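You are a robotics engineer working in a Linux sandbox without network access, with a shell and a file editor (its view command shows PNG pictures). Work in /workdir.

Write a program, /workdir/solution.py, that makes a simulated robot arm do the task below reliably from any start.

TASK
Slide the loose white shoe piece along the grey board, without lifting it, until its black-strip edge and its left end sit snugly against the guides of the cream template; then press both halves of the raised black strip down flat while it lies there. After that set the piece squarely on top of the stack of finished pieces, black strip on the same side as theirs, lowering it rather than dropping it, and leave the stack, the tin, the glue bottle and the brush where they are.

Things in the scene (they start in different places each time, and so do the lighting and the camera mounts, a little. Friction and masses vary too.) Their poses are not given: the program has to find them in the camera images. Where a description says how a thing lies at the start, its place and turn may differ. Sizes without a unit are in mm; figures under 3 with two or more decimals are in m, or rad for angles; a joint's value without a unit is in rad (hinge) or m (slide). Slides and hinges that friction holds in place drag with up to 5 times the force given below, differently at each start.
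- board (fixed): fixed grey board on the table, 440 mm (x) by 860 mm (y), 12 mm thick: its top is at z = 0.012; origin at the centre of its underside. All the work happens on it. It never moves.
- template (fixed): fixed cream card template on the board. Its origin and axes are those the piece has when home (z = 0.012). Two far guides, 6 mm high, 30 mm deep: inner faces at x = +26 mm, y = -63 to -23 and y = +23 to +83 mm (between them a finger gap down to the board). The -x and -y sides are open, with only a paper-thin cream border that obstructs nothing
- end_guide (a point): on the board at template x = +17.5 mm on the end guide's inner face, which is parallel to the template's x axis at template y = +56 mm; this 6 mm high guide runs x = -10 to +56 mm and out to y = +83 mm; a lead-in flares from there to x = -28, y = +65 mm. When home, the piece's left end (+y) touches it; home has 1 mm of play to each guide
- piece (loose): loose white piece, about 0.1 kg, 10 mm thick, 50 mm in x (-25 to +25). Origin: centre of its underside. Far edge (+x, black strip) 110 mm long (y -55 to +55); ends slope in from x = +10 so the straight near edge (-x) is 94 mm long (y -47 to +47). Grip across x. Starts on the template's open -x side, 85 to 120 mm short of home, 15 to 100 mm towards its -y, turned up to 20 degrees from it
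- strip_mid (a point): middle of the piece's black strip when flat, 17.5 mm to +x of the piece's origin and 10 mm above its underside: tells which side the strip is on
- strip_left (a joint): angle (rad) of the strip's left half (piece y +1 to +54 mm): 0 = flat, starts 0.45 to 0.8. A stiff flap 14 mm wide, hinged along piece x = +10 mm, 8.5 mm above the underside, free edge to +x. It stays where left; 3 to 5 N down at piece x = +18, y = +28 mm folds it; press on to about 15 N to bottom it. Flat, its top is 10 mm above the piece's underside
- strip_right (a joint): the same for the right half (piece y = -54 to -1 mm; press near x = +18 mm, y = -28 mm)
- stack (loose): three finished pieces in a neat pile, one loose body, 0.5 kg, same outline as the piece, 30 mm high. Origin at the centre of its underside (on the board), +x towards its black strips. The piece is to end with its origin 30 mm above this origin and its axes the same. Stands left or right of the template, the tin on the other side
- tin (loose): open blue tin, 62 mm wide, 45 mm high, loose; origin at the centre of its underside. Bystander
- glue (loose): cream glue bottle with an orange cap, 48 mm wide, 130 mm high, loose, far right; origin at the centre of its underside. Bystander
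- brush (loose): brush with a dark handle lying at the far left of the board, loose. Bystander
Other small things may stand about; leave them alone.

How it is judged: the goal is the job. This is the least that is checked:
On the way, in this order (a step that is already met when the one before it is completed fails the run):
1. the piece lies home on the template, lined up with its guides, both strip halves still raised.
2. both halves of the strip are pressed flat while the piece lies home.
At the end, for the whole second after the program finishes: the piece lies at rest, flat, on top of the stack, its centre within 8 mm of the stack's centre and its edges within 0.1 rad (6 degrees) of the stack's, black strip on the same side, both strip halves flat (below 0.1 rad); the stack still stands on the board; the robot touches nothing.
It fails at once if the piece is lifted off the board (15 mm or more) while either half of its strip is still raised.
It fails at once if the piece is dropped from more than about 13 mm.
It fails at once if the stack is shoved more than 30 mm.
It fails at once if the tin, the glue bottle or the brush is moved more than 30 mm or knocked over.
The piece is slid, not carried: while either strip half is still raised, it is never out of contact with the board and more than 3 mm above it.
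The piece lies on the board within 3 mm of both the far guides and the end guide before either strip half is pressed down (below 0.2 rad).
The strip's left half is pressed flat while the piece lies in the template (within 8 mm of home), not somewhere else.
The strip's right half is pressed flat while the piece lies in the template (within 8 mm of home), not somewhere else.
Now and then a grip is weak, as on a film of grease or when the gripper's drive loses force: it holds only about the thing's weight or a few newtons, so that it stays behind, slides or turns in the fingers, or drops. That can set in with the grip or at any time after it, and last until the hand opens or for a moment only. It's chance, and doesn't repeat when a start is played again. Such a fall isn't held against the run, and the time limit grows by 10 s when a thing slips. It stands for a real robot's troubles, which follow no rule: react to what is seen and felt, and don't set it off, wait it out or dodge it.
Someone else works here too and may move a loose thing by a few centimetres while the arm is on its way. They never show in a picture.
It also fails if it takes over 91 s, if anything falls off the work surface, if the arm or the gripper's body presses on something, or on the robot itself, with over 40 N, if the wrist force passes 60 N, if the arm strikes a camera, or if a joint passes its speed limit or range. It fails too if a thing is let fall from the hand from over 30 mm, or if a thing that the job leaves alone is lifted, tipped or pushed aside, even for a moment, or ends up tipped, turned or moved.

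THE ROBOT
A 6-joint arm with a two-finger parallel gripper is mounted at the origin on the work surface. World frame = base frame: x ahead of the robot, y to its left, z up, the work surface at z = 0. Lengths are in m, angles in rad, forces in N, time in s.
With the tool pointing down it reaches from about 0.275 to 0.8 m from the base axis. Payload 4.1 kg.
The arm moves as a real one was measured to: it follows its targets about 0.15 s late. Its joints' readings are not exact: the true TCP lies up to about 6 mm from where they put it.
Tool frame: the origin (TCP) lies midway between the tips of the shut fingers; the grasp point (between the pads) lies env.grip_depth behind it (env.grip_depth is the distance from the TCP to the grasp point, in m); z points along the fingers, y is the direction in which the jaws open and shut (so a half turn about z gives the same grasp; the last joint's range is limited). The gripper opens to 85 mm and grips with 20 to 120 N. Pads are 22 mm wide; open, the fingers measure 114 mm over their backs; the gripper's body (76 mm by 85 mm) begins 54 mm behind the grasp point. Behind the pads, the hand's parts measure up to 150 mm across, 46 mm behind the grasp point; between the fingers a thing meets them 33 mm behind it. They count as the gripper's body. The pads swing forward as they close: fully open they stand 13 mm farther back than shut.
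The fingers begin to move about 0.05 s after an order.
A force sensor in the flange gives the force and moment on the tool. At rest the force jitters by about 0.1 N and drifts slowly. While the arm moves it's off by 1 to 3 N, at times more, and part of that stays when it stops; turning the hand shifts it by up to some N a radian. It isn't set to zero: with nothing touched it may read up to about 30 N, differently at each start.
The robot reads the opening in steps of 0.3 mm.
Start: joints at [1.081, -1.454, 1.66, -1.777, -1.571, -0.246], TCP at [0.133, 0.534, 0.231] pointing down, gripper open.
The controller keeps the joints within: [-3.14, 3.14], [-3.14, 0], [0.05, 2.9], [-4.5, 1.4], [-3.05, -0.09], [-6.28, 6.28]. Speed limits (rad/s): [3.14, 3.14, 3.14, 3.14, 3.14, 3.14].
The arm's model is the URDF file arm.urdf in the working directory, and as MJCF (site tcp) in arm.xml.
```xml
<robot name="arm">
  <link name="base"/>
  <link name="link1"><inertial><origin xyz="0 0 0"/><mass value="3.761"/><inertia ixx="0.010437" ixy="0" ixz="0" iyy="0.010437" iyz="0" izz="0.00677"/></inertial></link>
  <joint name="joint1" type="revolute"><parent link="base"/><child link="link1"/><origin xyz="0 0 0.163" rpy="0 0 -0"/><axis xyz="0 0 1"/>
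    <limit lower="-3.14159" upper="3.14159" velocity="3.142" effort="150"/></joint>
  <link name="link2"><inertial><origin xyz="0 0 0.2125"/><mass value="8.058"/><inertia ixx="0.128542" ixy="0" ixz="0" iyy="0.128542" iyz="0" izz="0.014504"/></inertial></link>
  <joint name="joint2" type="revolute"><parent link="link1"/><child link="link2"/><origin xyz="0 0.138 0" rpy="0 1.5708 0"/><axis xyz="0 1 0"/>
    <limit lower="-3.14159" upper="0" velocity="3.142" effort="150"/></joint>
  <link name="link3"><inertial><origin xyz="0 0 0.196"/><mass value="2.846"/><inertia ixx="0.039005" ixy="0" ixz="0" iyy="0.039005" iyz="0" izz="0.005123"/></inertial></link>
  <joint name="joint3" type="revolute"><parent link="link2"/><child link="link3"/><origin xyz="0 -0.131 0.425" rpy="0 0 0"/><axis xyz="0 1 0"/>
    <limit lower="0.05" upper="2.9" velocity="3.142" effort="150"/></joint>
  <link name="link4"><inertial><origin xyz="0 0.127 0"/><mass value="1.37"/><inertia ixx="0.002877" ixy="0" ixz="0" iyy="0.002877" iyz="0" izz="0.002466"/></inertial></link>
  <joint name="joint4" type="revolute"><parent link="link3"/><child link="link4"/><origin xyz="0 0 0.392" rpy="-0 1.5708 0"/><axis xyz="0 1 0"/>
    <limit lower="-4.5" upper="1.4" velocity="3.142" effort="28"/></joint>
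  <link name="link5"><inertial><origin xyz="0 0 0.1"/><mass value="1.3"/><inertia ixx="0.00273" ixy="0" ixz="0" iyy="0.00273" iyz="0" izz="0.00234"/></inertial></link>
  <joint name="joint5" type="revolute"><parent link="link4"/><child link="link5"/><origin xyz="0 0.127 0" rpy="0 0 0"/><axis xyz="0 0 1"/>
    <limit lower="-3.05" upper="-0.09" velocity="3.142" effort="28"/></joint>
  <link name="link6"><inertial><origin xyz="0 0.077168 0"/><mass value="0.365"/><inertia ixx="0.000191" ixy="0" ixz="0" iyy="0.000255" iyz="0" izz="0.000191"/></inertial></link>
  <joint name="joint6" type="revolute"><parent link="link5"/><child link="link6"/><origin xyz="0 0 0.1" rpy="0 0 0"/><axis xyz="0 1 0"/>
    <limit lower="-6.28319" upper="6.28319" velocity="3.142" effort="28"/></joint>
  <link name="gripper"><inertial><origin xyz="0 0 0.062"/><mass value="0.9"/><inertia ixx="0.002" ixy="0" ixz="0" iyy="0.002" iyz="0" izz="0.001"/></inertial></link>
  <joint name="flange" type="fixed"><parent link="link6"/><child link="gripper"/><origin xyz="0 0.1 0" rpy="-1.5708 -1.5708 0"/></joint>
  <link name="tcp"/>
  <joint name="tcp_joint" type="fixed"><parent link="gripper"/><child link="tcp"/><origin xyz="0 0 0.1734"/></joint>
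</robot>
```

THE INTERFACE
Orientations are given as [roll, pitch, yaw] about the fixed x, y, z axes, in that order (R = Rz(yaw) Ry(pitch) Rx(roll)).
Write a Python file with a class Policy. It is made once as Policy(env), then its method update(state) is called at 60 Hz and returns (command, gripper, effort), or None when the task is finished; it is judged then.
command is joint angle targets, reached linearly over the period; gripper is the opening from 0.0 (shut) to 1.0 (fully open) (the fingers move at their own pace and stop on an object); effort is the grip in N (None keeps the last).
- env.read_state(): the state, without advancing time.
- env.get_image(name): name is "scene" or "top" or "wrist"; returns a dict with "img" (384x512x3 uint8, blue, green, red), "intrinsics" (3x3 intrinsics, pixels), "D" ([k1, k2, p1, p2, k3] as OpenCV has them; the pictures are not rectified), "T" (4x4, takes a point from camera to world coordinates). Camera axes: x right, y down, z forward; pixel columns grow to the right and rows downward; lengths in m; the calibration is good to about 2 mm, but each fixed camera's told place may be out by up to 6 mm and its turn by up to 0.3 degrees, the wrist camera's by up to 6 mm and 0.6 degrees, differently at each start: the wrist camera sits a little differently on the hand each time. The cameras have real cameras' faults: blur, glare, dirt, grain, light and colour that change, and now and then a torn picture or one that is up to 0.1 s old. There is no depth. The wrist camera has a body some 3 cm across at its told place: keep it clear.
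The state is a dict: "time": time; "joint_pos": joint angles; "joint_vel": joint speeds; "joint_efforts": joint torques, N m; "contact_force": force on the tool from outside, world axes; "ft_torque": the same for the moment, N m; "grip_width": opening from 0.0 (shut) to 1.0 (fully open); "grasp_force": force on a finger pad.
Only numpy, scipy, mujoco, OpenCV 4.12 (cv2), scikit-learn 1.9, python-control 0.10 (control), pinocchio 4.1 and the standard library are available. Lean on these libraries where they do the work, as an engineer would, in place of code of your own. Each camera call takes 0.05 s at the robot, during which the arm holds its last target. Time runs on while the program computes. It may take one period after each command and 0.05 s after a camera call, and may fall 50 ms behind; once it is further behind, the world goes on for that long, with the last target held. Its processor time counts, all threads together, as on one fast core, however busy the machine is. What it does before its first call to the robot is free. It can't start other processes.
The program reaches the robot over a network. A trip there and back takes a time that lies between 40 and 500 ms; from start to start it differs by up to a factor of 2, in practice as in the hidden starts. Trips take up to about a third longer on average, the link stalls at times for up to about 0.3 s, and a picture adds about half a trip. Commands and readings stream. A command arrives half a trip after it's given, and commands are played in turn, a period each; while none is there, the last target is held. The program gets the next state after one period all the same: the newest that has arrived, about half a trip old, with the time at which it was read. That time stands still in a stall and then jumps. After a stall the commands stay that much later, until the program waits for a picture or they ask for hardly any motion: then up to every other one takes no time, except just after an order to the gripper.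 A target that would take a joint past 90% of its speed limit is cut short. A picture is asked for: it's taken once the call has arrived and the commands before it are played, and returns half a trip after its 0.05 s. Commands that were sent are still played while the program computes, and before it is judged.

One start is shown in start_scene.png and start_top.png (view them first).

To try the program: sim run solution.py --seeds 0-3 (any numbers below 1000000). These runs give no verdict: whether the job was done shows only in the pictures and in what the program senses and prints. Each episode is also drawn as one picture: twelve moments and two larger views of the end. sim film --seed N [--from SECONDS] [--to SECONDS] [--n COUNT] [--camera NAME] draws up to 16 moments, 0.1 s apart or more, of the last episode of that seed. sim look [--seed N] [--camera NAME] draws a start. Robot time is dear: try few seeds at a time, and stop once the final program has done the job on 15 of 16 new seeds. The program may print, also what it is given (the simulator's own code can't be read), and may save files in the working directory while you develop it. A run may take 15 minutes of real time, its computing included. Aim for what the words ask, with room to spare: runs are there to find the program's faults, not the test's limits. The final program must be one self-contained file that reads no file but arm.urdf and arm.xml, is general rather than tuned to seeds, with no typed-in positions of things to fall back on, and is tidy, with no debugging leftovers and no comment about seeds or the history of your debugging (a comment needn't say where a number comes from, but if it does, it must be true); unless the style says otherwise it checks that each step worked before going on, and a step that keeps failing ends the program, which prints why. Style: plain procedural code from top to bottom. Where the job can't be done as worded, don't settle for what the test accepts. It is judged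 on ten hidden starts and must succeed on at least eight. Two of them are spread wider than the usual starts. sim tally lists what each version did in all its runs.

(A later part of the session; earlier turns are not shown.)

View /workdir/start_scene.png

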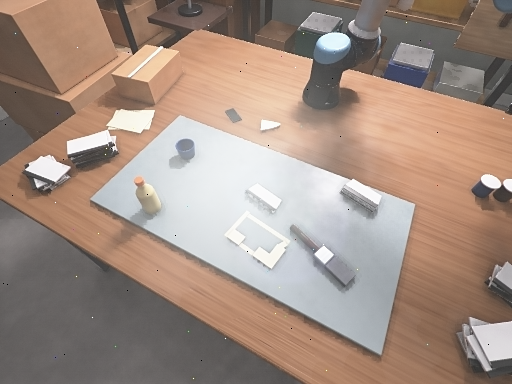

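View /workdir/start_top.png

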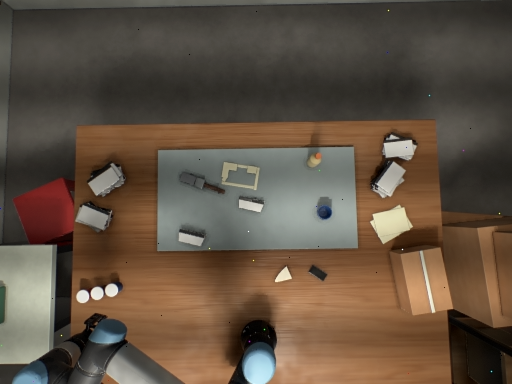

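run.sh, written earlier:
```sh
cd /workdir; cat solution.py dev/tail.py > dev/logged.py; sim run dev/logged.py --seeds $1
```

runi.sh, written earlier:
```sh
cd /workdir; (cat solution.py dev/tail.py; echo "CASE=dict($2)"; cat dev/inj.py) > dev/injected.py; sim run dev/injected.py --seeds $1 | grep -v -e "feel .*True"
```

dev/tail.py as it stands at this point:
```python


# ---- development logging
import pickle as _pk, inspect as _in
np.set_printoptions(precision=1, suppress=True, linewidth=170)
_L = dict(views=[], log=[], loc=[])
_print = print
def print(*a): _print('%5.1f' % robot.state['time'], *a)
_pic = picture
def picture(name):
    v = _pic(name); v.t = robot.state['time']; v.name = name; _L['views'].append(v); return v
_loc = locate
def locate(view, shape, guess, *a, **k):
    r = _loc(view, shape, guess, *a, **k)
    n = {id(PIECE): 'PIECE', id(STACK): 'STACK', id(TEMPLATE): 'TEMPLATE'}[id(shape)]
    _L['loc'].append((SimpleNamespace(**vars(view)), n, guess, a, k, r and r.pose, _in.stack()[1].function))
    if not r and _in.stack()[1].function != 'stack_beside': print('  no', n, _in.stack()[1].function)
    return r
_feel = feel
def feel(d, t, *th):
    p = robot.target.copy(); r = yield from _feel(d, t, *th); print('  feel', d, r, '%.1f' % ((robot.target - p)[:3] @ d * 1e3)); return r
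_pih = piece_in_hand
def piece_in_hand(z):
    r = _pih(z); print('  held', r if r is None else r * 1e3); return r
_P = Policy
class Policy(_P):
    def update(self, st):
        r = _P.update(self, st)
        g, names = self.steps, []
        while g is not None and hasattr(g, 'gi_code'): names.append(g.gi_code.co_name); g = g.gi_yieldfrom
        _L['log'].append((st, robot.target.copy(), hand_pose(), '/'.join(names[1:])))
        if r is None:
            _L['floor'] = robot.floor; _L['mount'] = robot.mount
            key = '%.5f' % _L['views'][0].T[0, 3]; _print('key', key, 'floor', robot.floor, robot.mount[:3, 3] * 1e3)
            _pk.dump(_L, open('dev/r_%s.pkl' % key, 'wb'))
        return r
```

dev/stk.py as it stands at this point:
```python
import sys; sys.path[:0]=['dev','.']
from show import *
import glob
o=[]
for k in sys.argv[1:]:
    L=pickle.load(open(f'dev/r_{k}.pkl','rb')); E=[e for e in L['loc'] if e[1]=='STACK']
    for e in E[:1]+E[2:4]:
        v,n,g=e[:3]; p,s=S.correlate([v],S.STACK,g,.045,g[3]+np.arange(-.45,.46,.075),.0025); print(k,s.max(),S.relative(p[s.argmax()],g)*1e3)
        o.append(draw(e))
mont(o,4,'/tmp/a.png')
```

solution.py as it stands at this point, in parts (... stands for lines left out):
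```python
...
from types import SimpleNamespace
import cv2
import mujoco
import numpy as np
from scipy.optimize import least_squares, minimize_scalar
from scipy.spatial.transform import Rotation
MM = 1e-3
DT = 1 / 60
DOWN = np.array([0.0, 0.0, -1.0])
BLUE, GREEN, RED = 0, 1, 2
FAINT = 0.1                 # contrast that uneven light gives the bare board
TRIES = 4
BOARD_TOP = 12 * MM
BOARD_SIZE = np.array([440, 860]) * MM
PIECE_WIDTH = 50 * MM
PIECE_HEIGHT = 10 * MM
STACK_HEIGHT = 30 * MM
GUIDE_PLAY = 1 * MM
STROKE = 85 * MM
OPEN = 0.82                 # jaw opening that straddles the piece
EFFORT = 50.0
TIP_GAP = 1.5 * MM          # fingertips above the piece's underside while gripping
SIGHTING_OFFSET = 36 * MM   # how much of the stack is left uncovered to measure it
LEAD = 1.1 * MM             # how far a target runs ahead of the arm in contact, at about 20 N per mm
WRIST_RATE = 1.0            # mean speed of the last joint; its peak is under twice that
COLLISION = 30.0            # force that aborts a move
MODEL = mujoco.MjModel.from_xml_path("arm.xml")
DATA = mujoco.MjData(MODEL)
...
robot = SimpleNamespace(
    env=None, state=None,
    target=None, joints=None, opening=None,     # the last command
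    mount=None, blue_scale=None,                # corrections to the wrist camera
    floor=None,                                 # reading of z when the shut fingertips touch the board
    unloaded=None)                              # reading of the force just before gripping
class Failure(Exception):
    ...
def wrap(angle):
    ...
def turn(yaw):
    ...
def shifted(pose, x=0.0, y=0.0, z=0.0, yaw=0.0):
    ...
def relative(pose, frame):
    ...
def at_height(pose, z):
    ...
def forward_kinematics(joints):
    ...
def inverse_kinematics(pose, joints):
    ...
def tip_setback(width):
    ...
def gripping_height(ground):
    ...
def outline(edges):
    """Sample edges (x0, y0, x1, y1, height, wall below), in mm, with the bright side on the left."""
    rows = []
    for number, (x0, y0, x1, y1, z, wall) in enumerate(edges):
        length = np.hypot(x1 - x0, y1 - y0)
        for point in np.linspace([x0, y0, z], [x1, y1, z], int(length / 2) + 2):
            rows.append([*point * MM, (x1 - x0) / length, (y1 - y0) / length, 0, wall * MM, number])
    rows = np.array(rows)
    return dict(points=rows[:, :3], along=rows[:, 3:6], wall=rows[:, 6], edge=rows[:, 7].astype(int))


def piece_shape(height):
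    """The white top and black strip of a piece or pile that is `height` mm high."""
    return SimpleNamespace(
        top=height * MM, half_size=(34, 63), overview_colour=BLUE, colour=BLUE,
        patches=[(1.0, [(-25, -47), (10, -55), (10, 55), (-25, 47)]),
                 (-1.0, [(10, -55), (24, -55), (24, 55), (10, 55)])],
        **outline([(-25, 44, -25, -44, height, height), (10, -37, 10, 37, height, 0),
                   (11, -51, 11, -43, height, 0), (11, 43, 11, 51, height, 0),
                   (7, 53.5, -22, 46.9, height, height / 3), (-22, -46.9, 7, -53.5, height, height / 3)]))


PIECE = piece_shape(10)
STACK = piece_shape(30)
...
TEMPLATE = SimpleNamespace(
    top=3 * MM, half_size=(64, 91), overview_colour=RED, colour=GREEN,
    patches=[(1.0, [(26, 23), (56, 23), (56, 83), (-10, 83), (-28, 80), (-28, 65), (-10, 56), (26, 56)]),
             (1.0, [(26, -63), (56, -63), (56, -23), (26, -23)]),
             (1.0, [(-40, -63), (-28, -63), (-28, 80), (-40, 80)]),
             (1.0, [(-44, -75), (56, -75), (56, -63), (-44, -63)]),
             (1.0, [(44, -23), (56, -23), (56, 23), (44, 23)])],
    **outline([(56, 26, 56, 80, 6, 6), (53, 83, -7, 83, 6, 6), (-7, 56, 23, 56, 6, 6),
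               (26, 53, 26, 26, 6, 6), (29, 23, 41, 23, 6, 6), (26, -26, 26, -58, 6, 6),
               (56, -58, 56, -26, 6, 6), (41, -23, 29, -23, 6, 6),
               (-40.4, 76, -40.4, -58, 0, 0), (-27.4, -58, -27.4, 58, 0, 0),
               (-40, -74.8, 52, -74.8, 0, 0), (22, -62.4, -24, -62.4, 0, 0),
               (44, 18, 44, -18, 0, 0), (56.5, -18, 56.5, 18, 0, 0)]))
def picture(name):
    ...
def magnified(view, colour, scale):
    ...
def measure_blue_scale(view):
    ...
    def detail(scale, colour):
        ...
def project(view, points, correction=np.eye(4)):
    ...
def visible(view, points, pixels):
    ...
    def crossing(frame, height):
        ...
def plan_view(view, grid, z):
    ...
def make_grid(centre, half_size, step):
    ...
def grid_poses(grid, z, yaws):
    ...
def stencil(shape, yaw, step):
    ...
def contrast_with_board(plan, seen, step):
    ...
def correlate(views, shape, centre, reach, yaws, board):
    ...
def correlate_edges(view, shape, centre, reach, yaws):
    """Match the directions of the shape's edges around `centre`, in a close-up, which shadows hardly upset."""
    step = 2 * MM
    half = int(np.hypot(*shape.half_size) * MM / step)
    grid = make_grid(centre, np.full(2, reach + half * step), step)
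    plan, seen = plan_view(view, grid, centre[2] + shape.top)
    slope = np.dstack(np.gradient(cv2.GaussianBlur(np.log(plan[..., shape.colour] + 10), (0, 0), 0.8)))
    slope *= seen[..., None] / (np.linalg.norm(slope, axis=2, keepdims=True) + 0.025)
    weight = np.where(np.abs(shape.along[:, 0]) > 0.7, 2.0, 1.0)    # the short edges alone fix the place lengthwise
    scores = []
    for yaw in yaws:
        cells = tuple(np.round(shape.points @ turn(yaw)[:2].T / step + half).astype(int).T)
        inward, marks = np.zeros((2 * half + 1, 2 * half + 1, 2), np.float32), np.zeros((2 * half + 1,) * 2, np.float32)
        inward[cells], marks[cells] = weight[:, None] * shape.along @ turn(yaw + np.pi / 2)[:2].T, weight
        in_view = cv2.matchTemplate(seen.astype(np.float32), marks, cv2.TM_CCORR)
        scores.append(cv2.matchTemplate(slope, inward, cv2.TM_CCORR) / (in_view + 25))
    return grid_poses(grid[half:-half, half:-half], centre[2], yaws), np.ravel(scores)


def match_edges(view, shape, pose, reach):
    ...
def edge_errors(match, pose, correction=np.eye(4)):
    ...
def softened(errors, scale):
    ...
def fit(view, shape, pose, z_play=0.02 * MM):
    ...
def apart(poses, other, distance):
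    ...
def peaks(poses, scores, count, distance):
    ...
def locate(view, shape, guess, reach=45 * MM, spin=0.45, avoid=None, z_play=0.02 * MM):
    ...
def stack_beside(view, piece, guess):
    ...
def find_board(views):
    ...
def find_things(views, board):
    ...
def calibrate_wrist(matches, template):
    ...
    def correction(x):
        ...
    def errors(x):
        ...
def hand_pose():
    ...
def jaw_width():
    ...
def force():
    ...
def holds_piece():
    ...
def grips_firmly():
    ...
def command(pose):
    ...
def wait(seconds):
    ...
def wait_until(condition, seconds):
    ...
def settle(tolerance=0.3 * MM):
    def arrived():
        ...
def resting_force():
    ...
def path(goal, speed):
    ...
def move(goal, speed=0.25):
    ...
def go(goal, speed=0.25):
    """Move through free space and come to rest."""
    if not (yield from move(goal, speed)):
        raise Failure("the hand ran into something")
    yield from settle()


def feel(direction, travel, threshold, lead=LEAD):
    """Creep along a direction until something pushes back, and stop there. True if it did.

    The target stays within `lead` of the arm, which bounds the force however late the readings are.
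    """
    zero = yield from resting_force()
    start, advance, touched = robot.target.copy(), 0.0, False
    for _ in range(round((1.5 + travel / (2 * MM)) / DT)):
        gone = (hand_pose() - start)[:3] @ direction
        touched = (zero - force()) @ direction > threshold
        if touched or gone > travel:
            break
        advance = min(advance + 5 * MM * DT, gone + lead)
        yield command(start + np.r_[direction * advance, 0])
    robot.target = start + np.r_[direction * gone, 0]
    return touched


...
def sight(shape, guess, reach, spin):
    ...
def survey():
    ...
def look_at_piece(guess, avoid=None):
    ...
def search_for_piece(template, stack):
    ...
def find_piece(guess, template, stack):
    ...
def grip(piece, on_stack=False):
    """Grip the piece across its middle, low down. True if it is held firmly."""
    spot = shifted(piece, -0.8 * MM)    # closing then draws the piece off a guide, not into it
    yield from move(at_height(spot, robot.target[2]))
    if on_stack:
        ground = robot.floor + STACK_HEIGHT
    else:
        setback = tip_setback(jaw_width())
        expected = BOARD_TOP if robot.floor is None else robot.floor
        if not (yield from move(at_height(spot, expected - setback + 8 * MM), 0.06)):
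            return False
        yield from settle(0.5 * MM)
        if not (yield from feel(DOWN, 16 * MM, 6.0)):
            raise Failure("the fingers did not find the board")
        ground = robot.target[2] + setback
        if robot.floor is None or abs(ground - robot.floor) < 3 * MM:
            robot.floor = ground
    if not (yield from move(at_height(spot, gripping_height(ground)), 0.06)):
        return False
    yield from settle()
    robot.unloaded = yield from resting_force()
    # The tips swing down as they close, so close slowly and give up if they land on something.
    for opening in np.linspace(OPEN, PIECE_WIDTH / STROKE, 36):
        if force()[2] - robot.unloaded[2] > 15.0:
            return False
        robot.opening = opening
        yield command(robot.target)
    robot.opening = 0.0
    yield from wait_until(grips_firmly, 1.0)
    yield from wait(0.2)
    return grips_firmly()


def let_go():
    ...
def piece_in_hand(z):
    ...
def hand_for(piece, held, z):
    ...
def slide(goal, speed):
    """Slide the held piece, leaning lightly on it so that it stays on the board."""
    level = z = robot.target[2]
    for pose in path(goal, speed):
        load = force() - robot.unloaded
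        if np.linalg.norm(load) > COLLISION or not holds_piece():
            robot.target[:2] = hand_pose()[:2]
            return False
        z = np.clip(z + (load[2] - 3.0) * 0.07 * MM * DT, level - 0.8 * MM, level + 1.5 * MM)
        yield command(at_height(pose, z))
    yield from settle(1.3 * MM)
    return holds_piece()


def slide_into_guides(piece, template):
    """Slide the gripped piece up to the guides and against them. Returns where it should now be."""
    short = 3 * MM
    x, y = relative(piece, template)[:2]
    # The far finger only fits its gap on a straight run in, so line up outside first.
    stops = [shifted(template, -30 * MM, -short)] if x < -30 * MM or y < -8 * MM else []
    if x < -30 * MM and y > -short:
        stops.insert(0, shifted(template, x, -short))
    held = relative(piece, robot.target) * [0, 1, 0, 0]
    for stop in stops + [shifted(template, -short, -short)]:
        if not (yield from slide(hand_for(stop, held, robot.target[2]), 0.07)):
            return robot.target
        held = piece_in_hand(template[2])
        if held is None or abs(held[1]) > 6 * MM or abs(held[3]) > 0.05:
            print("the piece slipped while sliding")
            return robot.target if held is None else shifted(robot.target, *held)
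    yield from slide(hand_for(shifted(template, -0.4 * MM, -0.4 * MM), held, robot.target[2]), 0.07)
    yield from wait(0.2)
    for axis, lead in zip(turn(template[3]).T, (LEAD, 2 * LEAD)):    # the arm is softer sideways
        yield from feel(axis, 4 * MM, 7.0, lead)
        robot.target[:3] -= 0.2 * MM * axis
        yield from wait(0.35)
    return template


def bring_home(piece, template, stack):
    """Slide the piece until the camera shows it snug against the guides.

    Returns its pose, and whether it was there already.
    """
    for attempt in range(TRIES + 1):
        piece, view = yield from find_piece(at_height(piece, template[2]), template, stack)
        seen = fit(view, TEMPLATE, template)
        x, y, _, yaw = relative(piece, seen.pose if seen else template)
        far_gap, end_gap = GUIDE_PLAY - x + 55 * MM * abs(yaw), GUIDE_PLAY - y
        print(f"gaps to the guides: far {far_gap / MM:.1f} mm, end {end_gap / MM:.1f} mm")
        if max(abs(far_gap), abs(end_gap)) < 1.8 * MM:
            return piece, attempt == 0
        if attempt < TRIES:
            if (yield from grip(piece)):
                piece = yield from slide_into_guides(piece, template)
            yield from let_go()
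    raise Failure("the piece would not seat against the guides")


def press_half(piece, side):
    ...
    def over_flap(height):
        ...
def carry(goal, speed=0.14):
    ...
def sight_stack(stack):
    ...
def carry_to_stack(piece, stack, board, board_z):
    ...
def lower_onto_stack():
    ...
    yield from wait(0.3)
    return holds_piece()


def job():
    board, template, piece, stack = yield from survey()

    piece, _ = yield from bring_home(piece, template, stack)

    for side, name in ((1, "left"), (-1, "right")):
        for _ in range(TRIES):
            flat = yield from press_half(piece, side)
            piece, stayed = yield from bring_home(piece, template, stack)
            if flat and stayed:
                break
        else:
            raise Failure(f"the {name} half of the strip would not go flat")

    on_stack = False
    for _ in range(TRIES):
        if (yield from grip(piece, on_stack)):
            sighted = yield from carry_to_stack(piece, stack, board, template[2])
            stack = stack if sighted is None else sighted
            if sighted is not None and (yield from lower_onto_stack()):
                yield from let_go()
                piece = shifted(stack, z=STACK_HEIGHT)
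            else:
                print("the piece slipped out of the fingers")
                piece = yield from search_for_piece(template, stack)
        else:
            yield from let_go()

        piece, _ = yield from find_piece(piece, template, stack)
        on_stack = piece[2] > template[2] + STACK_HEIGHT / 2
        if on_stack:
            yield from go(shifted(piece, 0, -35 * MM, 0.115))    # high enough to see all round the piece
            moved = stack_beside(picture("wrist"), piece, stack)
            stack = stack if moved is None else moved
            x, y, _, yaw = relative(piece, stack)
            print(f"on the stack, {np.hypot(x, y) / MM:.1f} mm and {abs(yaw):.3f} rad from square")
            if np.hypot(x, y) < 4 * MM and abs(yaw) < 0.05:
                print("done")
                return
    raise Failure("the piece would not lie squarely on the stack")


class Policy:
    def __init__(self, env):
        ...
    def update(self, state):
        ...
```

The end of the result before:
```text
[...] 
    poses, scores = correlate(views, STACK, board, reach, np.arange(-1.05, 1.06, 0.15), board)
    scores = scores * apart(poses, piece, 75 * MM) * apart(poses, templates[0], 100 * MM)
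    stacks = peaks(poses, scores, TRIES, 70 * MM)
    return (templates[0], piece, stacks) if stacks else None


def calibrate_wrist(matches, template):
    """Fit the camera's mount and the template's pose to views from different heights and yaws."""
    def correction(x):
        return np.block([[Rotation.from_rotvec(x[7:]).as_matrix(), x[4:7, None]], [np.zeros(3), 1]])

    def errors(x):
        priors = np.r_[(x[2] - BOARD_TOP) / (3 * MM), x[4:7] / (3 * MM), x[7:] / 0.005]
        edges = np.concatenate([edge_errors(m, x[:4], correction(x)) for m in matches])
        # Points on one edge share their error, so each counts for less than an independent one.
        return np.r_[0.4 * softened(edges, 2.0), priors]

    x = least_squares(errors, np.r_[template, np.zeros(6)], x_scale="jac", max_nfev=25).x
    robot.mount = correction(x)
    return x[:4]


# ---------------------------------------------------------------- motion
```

```bash
cd /workdir; python - <<'E'
s=open('solution.py').read()
def rep(a,b):
    global s
    assert s.count(a)==1,a
    s=s.replace(a,b)
rep("for number, (x0, y0, x1, y1, z, wall) in enumerate(edges):","for x0, y0, x1, y1, z, wall in edges:")
rep(", wall * MM, number])",", wall * MM])")
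rep(", edge=rows[:, 7].astype(int))",")")
rep('''    """The white top and black strip of a piece or pile that is `height` mm high."""
''','''    """The white top and black strip of a piece or pile that is `height` mm high.

    The end walls count as lower than they are, so that the left end of a held piece stays usable.
    """
''')
rep('''        inward, marks = np.zeros((2 * half + 1, 2 * half + 1, 2), np.float32), np.zeros((2 * half + 1,) * 2, np.float32)
''','''        marks = np.zeros((2 * half + 1, 2 * half + 1), np.float32)
        inward = np.dstack([marks, marks])
''')
rep('''    piece, _ = yield from bring_home(piece, template, stack)

    for side''','''    # Slide the piece home.
    piece, _ = yield from bring_home(piece, template, stack)

    # Press each half; it only counts if the piece is still home afterwards.
    for side''')
rep("    on_stack = False\n    for","    # Set the piece on the stack, picking it up again until it lies square.\n    on_stack = False\n    for")
open('solution.py','w').write(s)
E
sim run solution.py --seeds 100-107 | tee dev/f1.txt
```

```text
seed 100: ran (53.5 s, 0.52 s of it while the program computed)
  peaks (forces smoothed over 0.04 s; joint_speed as a share of its limit): {'wrist_N': 29.18, 'joint_speed': 0.57}
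  printed:
    gaps to the guides: far 102.9 mm, end 50.4 mm
    gaps to the guides: far 0.9 mm, end -0.6 mm
    strip pressed to 10.7 mm with 21 N
    gaps to the guides: far -0.1 mm, end -0.3 mm
    strip pressed to 10.6 mm with 23 N
    gaps to the guides: far -0.1 mm, end -0.4 mm
    on the stack, 0.8 mm and 0.000 rad from square
    done
seed 101: ran (70.84 s, 2.02 s of it while the program computed)
  peaks (forces smoothed over 0.04 s; joint_speed as a share of its limit): {'wrist_N': 25.41, 'joint_speed': 0.58}
  printed:
    gaps to the guides: far 115.1 mm, end 22.1 mm
    gaps to the guides: far 0.2 mm, end -0.3 mm
    strip pressed to 10.9 mm with 18 N
    gaps to the guides: far -0.2 mm, end -0.4 mm
    strip pressed to 10.9 mm with 20 N
    gaps to the guides: far -0.3 mm, end -0.4 mm
    the piece slipped out of the fingers
    the piece slipped out of the fingers
    on the stack, 1.2 mm and 0.002 rad from square
    done
seed 102: ran (47.75 s, 0.88 s of it while the program computed)
  peaks (forces smoothed over 0.04 s; joint_speed as a share of its limit): {'wrist_N': 30.39, 'joint_speed': 0.58}
  printed:
    gaps to the guides: far 99.2 mm, end 60.8 mm
    gaps to the guides: far -0.1 mm, end -0.5 mm
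    strip pressed to 10.7 mm with 25 N
    gaps to the guides: far -0.1 mm, end -0.5 mm
    strip pressed to 10.7 mm with 26 N
    gaps to the guides: far -0.2 mm, end -0.4 mm
    on the stack, 0.6 mm and 0.002 rad from square
    done
seed 103: ran (50.09 s, 0.53 s of it while the program computed)
  peaks (forces smoothed over 0.04 s; joint_speed as a share of its limit): {'wrist_N': 23.23, 'joint_speed': 0.56}
  printed:
    gaps to the guides: far 97.3 mm, end 91.2 mm
    gaps to the guides: far 0.2 mm, end -0.5 mm
    strip pressed to 10.4 mm with 20 N
    gaps to the guides: far 0.0 mm, end -0.4 mm
    strip pressed to 10.5 mm with 19 N
    gaps to the guides: far 0.1 mm, end -0.4 mm
    on the stack, 0.6 mm and 0.001 rad from square
    done
seed 104: ran (63.51 s, 1.29 s of it while the program computed)
  peaks (forces smoothed over 0.04 s; joint_speed as a share of its limit): {'wrist_N': 26.54, 'joint_speed': 0.58}
  printed:
    gaps to the guides: far 109.9 mm, end 36.6 mm
    gaps to the guides: far 0.4 mm, end -0.3 mm
    strip pressed to 11.0 mm with 19 N
    gaps to the guides: far 0.1 mm, end -0.3 mm
    strip pressed to 10.9 mm with 20 N
    gaps to the guides: far 0.1 mm, end -0.3 mm
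    the piece slipped out of the fingers
    on the stack, 0.8 mm and 0.008 rad from square
    done
seed 105: stopped at 20.66 s: the force at the wrist passed 60 N (20.66 s, 0.19 s of it while the program computed)
  peaks (forces smoothed over 0.04 s; joint_speed as a share of its limit): {'wrist_N': 61.78, 'joint_speed': 0.51}
  printed:
    gaps to the guides: far 108.6 mm, end 81.9 mm
seed 106: ran (51.26 s, 0.47 s of it while the program computed)
  peaks (forces smoothed over 0.04 s; joint_speed as a share of its limit): {'wrist_N': 25.21, 'joint_speed': 0.58}
  printed:
    gaps to the guides: far 98.6 mm, end 88.5 mm
    gaps to the guides: far -0.2 mm, end -0.5 mm
    strip pressed to 10.8 mm with 18 N
    gaps to the guides: far -0.3 mm, end -0.3 mm
    strip pressed to 10.8 mm with 20 N
    gaps to the guides: far -0.2 mm, end -0.3 mm
    on the stack, 0.3 mm and 0.005 rad from square
    done
seed 107: ran (54.18 s, 0.68 s of it while the program computed)
  peaks (forces smoothed over 0.04 s; joint_speed as a share of its limit): {'wrist_N': 23.04, 'joint_speed': 0.6}
  printed:
    gaps to the guides: far 123.0 mm, end 93.9 mm
    gaps to the guides: far 0.1 mm, end -0.6 mm
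    strip pressed to 10.6 mm with 18 N
    gaps to the guides: far -0.2 mm, end -0.1 mm
    strip pressed to 10.6 mm with 19 N
    gaps to the guides: far -0.2 mm, end -0.2 mm
    on the stack, 0.4 mm and 0.002 rad from square
    done
seed 100 drawn, picture: /workdir/pics/film_38_100.png
seed 101 drawn, picture: /workdir/pics/film_38_101.png
seed 102 drawn, picture: /workdir/pics/film_38_102.png
seed 103 drawn, picture: /workdir/pics/film_38_103.png
seed 104 drawn, picture: /workdir/pics/film_38_104.png
seed 105 drawn, picture: /workdir/pics/film_38_105.png
seed 106 drawn, picture: /workdir/pics/film_38_106.png
seed 107 drawn, picture: /workdir/pics/film_38_107.png
8 run
```

```bash
cd /workdir; sim film --seed 105 --from 15 --to 20.7 --n 12 --camera wrist
cat >> dev/tail.py <<'E'
_P3 = Policy
class Policy(_P3):
    def update(self, st):
        r = _P3.update(self, st)
        if r is not None and len(_L['log']) > 5 and np.linalg.norm(force() - _L['log'][0][0]['contact_force']) > 28 and 'slide' in _L['log'][-1][3]:
            _L['floor'] = robot.floor; _pk.dump(_L, open('dev/r_crash.pkl', 'wb'))
        return r
E
```

```text
picture: /workdir/pics/part_0_105.png
```

View /workdir/pics/part_0_105.png

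```bash
cd /workdir; sh dev/run.sh 105; ls -t dev/r_* | head -2
```

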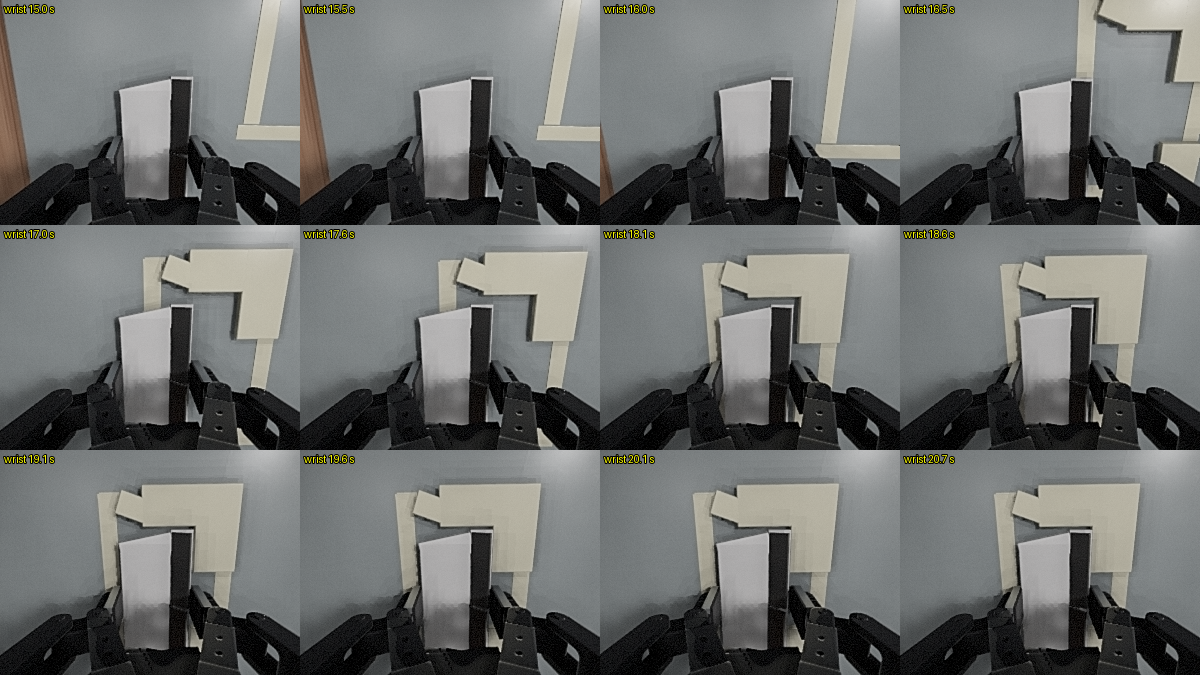

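```text
seed 105: ran (50.97 s, 0.84 s of it while the program computed)
  peaks (forces smoothed over 0.04 s; joint_speed as a share of its limit): {'wrist_N': 27.84, 'joint_speed': 0.49}
  printed:
      9.8 gaps to the guides: far 108.6 mm, end 81.9 mm
     13.6   feel [ 0.  0. -1.] True 5.4
     17.4   held [0.3 0.  0.5 5.1]
     18.4   held [0.3 0.1 0.2 3.4]
     19.7   feel [1. 0. 0.] True 1.7
     21.0   feel [-0.  1.  0.] True 2.2
     23.2 gaps to the guides: far 0.1 mm, end -0.5 mm
     26.7 strip pressed to 10.9 mm with 20 N
     28.2 gaps to the guides: far -0.1 mm, end -0.3 mm
     31.7 strip pressed to 10.9 mm with 22 N
     33.1 gaps to the guides: far 0.0 mm, end -0.4 mm
     36.7   feel [ 0.  0. -1.] True 7.1
     42.5   held [ 0.1  0.3  0.7 -4.4]
     46.3   feel [ 0.  0. -1.] True 8.1
     49.4 on the stack, 0.3 mm and 0.002 rad from square
     49.4 done
    key 0.48738 floor 0.015497372624258605 [-5.3  0.4  2.9]
seed 105 drawn, picture: /workdir/pics/film_39_105.png
1 run
dev/r_0.48738.pkl
dev/r_0.51326.pkl
```

```bash
cd /workdir; python - <<'E'
s=open('solution.py').read()
def rep(a,b):
    global s
    assert s.count(a)==1,a
    s=s.replace(a,b)
def between(a,b,t):
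    global s
    i=s.index(a); j=s.index(b,i); s=s[:i]+t+s[j:]
rep("def feel(direction, travel, threshold, lead=LEAD):","def feel(direction, travel, threshold, lead=LEAD, gripping=False):")
rep("however late the readings are.\n","however late the readings are.\n    When `gripping`, it also stops if the grip weakens: the fingers would give way instead of pushing back.\n")
rep("if touched or gone > travel:","if touched or gone > travel or (gripping and not grips_firmly()):")
rep("> COLLISION or not holds_piece():","> COLLISION or not grips_firmly():")
rep("    yield from settle(1.3 * MM)\n    return holds_piece()","    yield from settle(1.3 * MM)\n    return grips_firmly()")
rep("so that it stays on the board.\"\"\"","so that it stays on the board. False if it jams or slips.\"\"\"")
between("    held = relative(piece, robot.target) *","def bring_home",'''    held = relative(piece, robot.target) * [0, 1, 0, 0]
    for stop in stops + [shifted(template, -short, -short)]:
        if not (yield from slide(hand_for(stop, held, robot.target[2]), 0.07)):
            print("the piece jammed or the grip weakened while sliding")
            return robot.target
        held = piece_in_hand(template[2])
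        if held is None or abs(held[1]) > 6 * MM or abs(held[3]) > 0.05:
            print("the piece slipped while sliding")
            return robot.target if held is None else shifted(robot.target, *held)
    yield from slide(hand_for(shifted(template, -0.4 * MM, -0.4 * MM), held, robot.target[2]), 0.07)
    forward, left, _ = turn(template[3]).T
    for axis, travel, lead in ((forward, 2.6 * MM, LEAD), (left, 4 * MM, 2 * LEAD)):    # the arm is softer sideways
        if (yield from wait_until(lambda: not grips_firmly(), 0.3)):
            print("the grip weakened at the guides")
            return template
        yield from feel(axis, travel, 7.0, lead, gripping=True)
        robot.target[:3] -= 0.2 * MM * axis
    yield from wait_until(lambda: not grips_firmly(), 0.3)
    return template


''')
rep("shifted(piece, -0.8 * MM)","shifted(piece, -1.0 * MM)")
open('solution.py','w').write(s)
E
sed -i 's/def feel(d, t, \*th):/def feel(d, t, *th, **k):/; s/_feel(d, t, \*th)/_feel(d, t, *th, **k)/' dev/tail.py
cat >> dev/inj.py <<'E'
_P4 = Policy
class Policy(_P4):
    def update(self, st):
        r = _P4.update(self, st)
        if r is None or 'limp' not in CASE: return r
        if _case.get('k') or 'slide_into_guides/feel' in _L['log'][-1][3]: _case['k'] = _case.get('k', 0) + 1
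        k = _case.get('k', 0) - CASE['limp'] * 60
        if 0 < k < 30 and robot.opening == 0: r = (r[0], 0.62, r[2])
        return r
E
sh dev/runi.sh 105 "limp=0.3"
```

```text
seed 105: ran (49.48 s, 0.8 s of it while the program computed)
  peaks (forces smoothed over 0.04 s; joint_speed as a share of its limit): {'wrist_N': 28.03, 'joint_speed': 0.49}
  printed:
      9.8 gaps to the guides: far 108.6 mm, end 81.9 mm
     17.4   held [ 0.3 -0.   0.5  5.8]
     18.4   held [0.3 0.1 0.2 3.9]
     19.6   feel [1. 0. 0.] False 0.9
     19.6 the grip weakened at the guides
     21.3 gaps to the guides: far 0.8 mm, end 1.5 mm
     25.1 strip pressed to 10.9 mm with 19 N
     26.6 gaps to the guides: far -0.1 mm, end 1.5 mm
     30.1 strip pressed to 10.8 mm with 21 N
     31.4 gaps to the guides: far -0.0 mm, end 1.5 mm
     40.8   held [ 0.1  0.3  0.7 -3.9]
     47.9 on the stack, 0.4 mm and 0.002 rad from square
     47.9 done
    key 0.48738 floor 0.015486411694029652 [-5.3  0.4  2.9]
seed 105 drawn, picture: /workdir/pics/film_40_105.png
1 run
```

```bash
cd /workdir; python - <<'E'
s=open('solution.py').read()
a="if max(abs(far_gap), abs(end_gap)) < 1.8 * MM:"
assert a in s
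s=s.replace(a,"if -2 * MM < far_gap < 1.7 * MM and -2 * MM < end_gap < 1 * MM:")
open('solution.py','w').write(s)
E
sim run solution.py --seeds 200-207 > dev/f2.txt; grep -v -e drawn -e printed dev/f2.txt | sed 's/gaps to the guides//; s/(forces.*limit)//'
```

```text
seed 200: ran (54.28 s, 0.43 s of it while the program computed)
  peaks : {'wrist_N': 26.95, 'joint_speed': 0.58}
    : far 105.4 mm, end 53.6 mm
    : far 0.2 mm, end -0.3 mm
    strip pressed to 11.1 mm with 19 N
    : far 0.0 mm, end -0.4 mm
    strip pressed to 10.9 mm with 21 N
    : far 0.3 mm, end -0.5 mm
    on the stack, 0.5 mm and 0.005 rad from square
    done
seed 201: ran (51.07 s, 0.52 s of it while the program computed)
  peaks : {'wrist_N': 25.85, 'joint_speed': 0.46}
    : far 98.3 mm, end 55.8 mm
    : far -0.0 mm, end -0.6 mm
    strip pressed to 10.6 mm with 22 N
    : far -0.3 mm, end -0.5 mm
    strip pressed to 10.7 mm with 21 N
    : far -0.2 mm, end -0.5 mm
    on the stack, 0.9 mm and 0.002 rad from square
    done
seed 202: ran (61.18 s, 1.26 s of it while the program computed)
  peaks : {'wrist_N': 23.92, 'joint_speed': 0.59}
    : far 122.6 mm, end 63.4 mm
    : far -0.0 mm, end -0.4 mm
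    strip pressed to 11.0 mm with 19 N
    : far -0.3 mm, end -0.5 mm
    strip pressed to 10.9 mm with 19 N
    : far -0.2 mm, end -0.4 mm
    the piece slipped out of the fingers
    on the stack, 0.2 mm and 0.002 rad from square
    done
seed 203: ran (51.59 s, 0.57 s of it while the program computed)
  peaks : {'wrist_N': 21.48, 'joint_speed': 0.46}
    : far 111.2 mm, end 28.1 mm
    : far 0.2 mm, end -0.4 mm
    strip pressed to 11.0 mm with 17 N
    : far -0.3 mm, end -0.4 mm
    strip pressed to 10.9 mm with 17 N
    : far -0.1 mm, end -0.3 mm
    on the stack, 0.9 mm and 0.002 rad from square
    done
seed 204: ran (63.24 s, 1.52 s of it while the program computed)
  peaks : {'wrist_N': 28.92, 'joint_speed': 0.45}
    : far 129.1 mm, end 83.3 mm
    : far 0.7 mm, end -0.6 mm
    strip pressed to 11.2 mm with 19 N
    : far 0.0 mm, end -0.4 mm
    strip pressed to 11.1 mm with 23 N
    : far 0.1 mm, end -0.4 mm
    the piece slipped out of the fingers
    on the stack, 0.3 mm and 0.000 rad from square
    done
seed 205: ran (50.78 s, 0.64 s of it while the program computed)
  peaks : {'wrist_N': 30.62, 'joint_speed': 0.46}
    : far 121.2 mm, end 88.6 mm
    : far 0.7 mm, end -0.7 mm
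    strip pressed to 11.1 mm with 18 N
    : far -0.1 mm, end -0.6 mm
    strip pressed to 10.9 mm with 24 N
    : far 0.0 mm, end -0.8 mm
    on the stack, 0.6 mm and 0.003 rad from square
    done
seed 206: ran (51.98 s, 0.92 s of it while the program computed)
  peaks : {'wrist_N': 27.66, 'joint_speed': 0.46}
    : far 103.9 mm, end 90.8 mm
    : far 0.0 mm, end -0.5 mm
    strip pressed to 10.7 mm with 22 N
    : far -0.2 mm, end -0.5 mm
    strip pressed to 10.7 mm with 21 N
    : far -0.2 mm, end -0.4 mm
    on the stack, 0.9 mm and 0.006 rad from square
    done
seed 207: ran (48.8 s, 0.61 s of it while the program computed)
  peaks : {'wrist_N': 26.44, 'joint_speed': 0.46}
    : far 100.9 mm, end 59.2 mm
    : far 1.4 mm, end -0.7 mm
    strip pressed to 10.8 mm with 22 N
    : far 0.4 mm, end -0.5 mm
    strip pressed to 10.7 mm with 21 N
    : far -0.3 mm, end -0.5 mm
    on the stack, 0.5 mm and 0.001 rad from square
    done
8 run
```

```bash
cd /workdir; sim run solution.py --seeds 208-215 > dev/f3.txt; grep -v -e drawn -e printed dev/f3.txt | sed 's/gaps to the guides//; s/(forces.*limit)//'; python - <<'E'
import cv2,numpy as np,re
fs=re.findall(r'picture: (\S+)',open('dev/f2.txt').read()+open('dev/f3.txt').read())
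o=[]
for f in fs:
    a=cv2.imread(f); o.append(cv2.resize(a[675:1125,:600],(480,360)))
cv2.imwrite('/tmp/a.png',np.vstack([np.hstack(o[i:i+4]) for i in range(0,16,4)]))
E
```

View /tmp/a.png

```text
seed 208: ran (64.09 s, 1.27 s of it while the program computed)
  peaks : {'wrist_N': 22.47, 'joint_speed': 0.59}
    : far 106.2 mm, end 34.2 mm
    : far 0.1 mm, end -0.7 mm
    strip pressed to 10.7 mm with 17 N
    : far -0.2 mm, end -0.4 mm
    strip pressed to 10.8 mm with 17 N
    : far -0.1 mm, end -0.4 mm
    the piece slipped out of the fingers
    on the stack, 0.4 mm and 0.003 rad from square
    done
seed 209: ran (51.85 s, 0.78 s of it while the program computed)
  peaks : {'wrist_N': 24.51, 'joint_speed': 0.59}
    : far 123.8 mm, end 37.9 mm
    : far 0.2 mm, end -0.5 mm
    strip pressed to 11.1 mm with 20 N
    : far 0.1 mm, end -0.6 mm
    strip pressed to 10.9 mm with 20 N
    : far 0.2 mm, end -0.5 mm
    on the stack, 0.3 mm and 0.003 rad from square
    done
seed 210: ran (70.93 s, 0.8 s of it while the program computed)
  peaks : {'wrist_N': 23.26, 'joint_speed': 0.59}
    : far 121.7 mm, end 52.3 mm
    the piece jammed or the grip weakened while sliding
    : far 122.1 mm, end 52.2 mm
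    the piece jammed or the grip weakened while sliding
    : far 122.1 mm, end 52.2 mm
    : far 1.1 mm, end -0.7 mm
    strip pressed to 10.9 mm with 19 N
    : far -0.1 mm, end -0.4 mm
    strip pressed to 11.0 mm with 20 N
    : far -0.0 mm, end -0.3 mm
    on the stack, 0.3 mm and 0.004 rad from square
    done
seed 211: ran (57.74 s, 1.14 s of it while the program computed)
  peaks : {'wrist_N': 25.38, 'joint_speed': 0.46}
    : far 111.9 mm, end 16.5 mm
    : far 0.2 mm, end -0.5 mm
    strip pressed to 10.9 mm with 20 N
    : far -0.2 mm, end -0.4 mm
    strip pressed to 10.9 mm with 21 N
    : far -0.1 mm, end -0.5 mm
    the piece slipped out of the fingers
    on the stack, 1.0 mm and 0.009 rad from square
    done
seed 212: ran (58.48 s, 0.69 s of it while the program computed)
  peaks : {'wrist_N': 24.87, 'joint_speed': 0.59}
    : far 120.1 mm, end 88.0 mm
    : far -0.1 mm, end -0.5 mm
    strip pressed to 10.8 mm with 19 N
    : far -0.4 mm, end -0.5 mm
    strip pressed to 10.8 mm with 20 N
    : far -0.4 mm, end -0.3 mm
    on the stack, 1.7 mm and 0.001 rad from square
    done
seed 213: ran (49.47 s, 0.74 s of it while the program computed)
  peaks : {'wrist_N': 23.61, 'joint_speed': 0.46}
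    : far 122.5 mm, end 28.2 mm
    : far 0.7 mm, end -0.5 mm
    strip pressed to 11.1 mm with 17 N
    : far -0.1 mm, end -0.4 mm
    strip pressed to 11.0 mm with 17 N
    : far 0.1 mm, end -0.3 mm
    on the stack, 0.6 mm and 0.000 rad from square
    done
seed 214: ran (47.78 s, 0.74 s of it while the program computed)
  peaks : {'wrist_N': 29.61, 'joint_speed': 0.46}
    : far 122.7 mm, end 30.0 mm
    : far 0.1 mm, end -0.4 mm
    strip pressed to 10.8 mm with 23 N
    : far -0.2 mm, end -0.2 mm
    strip pressed to 10.8 mm with 25 N
    : far -0.2 mm, end 0.1 mm
    on the stack, 0.8 mm and 0.001 rad from square
    done
seed 215: ran (52.5 s, 0.56 s of it while the program computed)
  peaks : {'wrist_N': 22.68, 'joint_speed': 0.59}
    : far 105.7 mm, end 93.4 mm
    : far 0.1 mm, end -0.5 mm
    strip pressed to 10.8 mm with 17 N
    : far -0.2 mm, end -0.3 mm
    strip pressed to 10.8 mm with 18 N
    : far -0.2 mm, end -0.3 mm
    on the stack, 0.3 mm and 0.004 rad from square
    done
8 run
```

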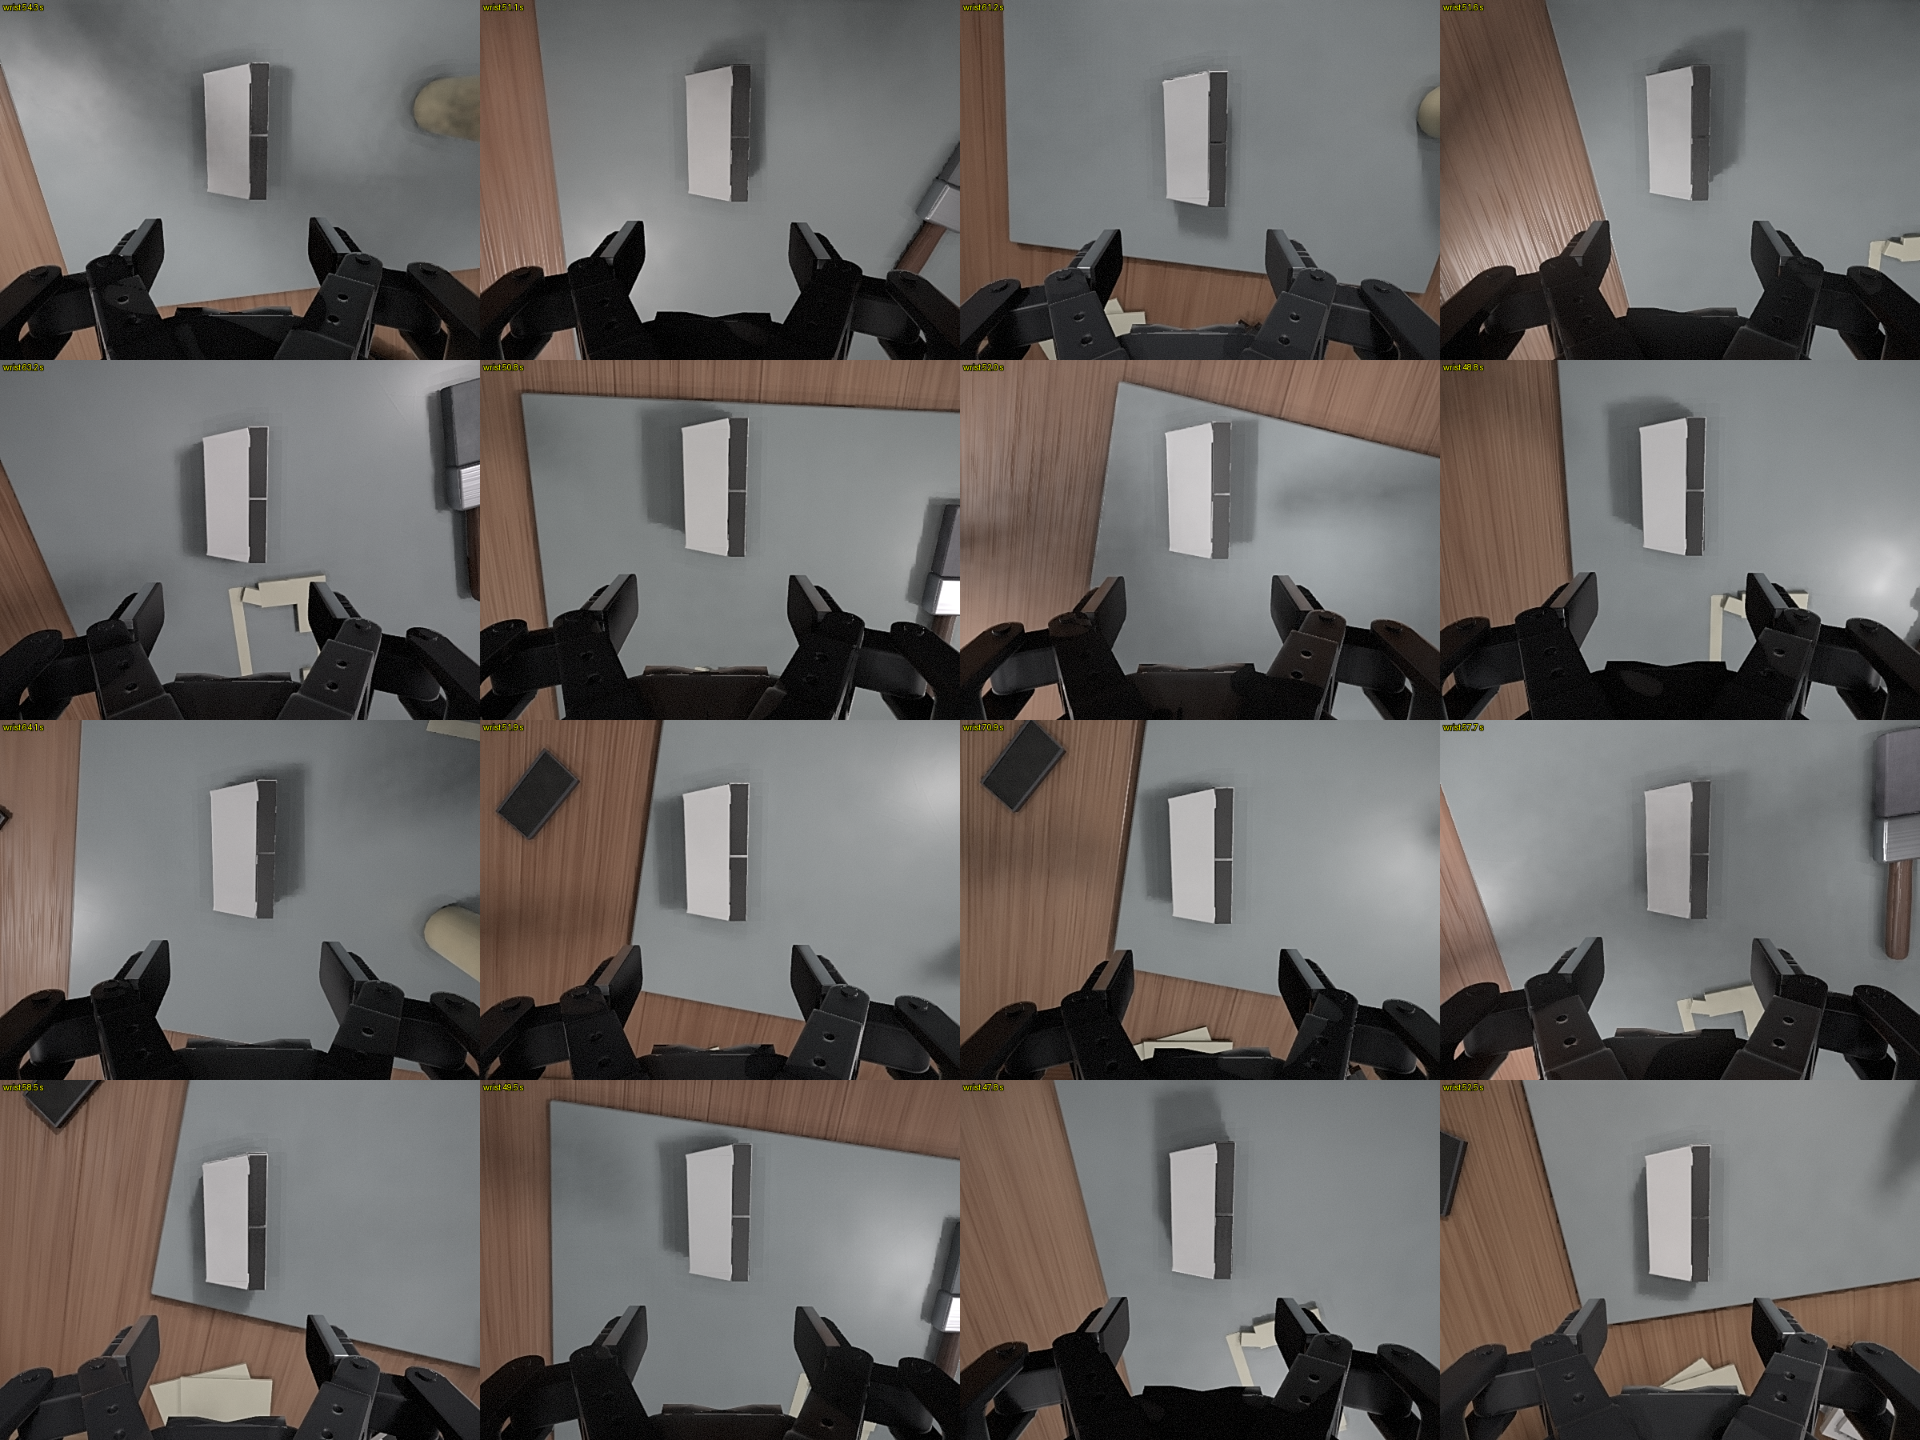

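```bash
cd /workdir; sim tally | tail -30; grep -n -i -E "seed|debug|open\(|pickle" solution.py; wc -l solution.py
```

```text
versions 1-6: 15 runs
version 7, dev/logged.py: 8 runs, on seeds 3,6,8-13; peak wrist force 28 N, highest fall 0 mm, largest shift of a thing to be left alone 0 mm
version 8, dev/injected.py: 1 runs, on seeds 14; peak wrist force 2 N, highest fall 0 mm, largest shift of a thing to be left alone 0 mm
version 9, dev/injected.py: 1 runs, on seeds 15; peak wrist force 25 N, highest fall 22 mm, largest shift of a thing to be left alone 0 mm
version 10, dev/injected.py: 1 runs, on seeds 20; peak wrist force 24 N, highest fall 0 mm, largest shift of a thing to be left alone 0 mm
version 11, dev/injected.py: 1 runs, on seeds 14; peak wrist force 24 N, highest fall 0 mm, largest shift of a thing to be left alone 0 mm
version 12, dev/injected.py: 1 runs, on seeds 21; peak wrist force 30 N, highest fall 0 mm, largest shift of a thing to be left alone 0 mm
version 13, dev/injected.py: 1 runs, on seeds 24; peak wrist force 24 N, highest fall 8 mm, largest shift of a thing to be left alone 0 mm
version 14, dev/injected.py: 1 runs, on seeds 21; peak wrist force 26 N, highest fall 0 mm, largest shift of a thing to be left alone 0 mm
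version 15, solution.py: 8 runs, on seeds 100-107; peak wrist force 62 N, highest fall 0 mm, largest shift of a thing to be left alone 0 mm
version 16, dev/logged.py: 1 runs, on seeds 105; peak wrist force 28 N, highest fall 0 mm, largest shift of a thing to be left alone 0 mm
version 17, dev/injected.py: 1 runs, on seeds 105; peak wrist force 28 N, highest fall 0 mm, largest shift of a thing to be left alone 0 mm
version 18, solution.py as it stands: 16 runs, on seeds 200-215; peak wrist force 31 N, highest fall 0 mm, largest shift of a thing to be left alone 0 mm
910 solution.py
```

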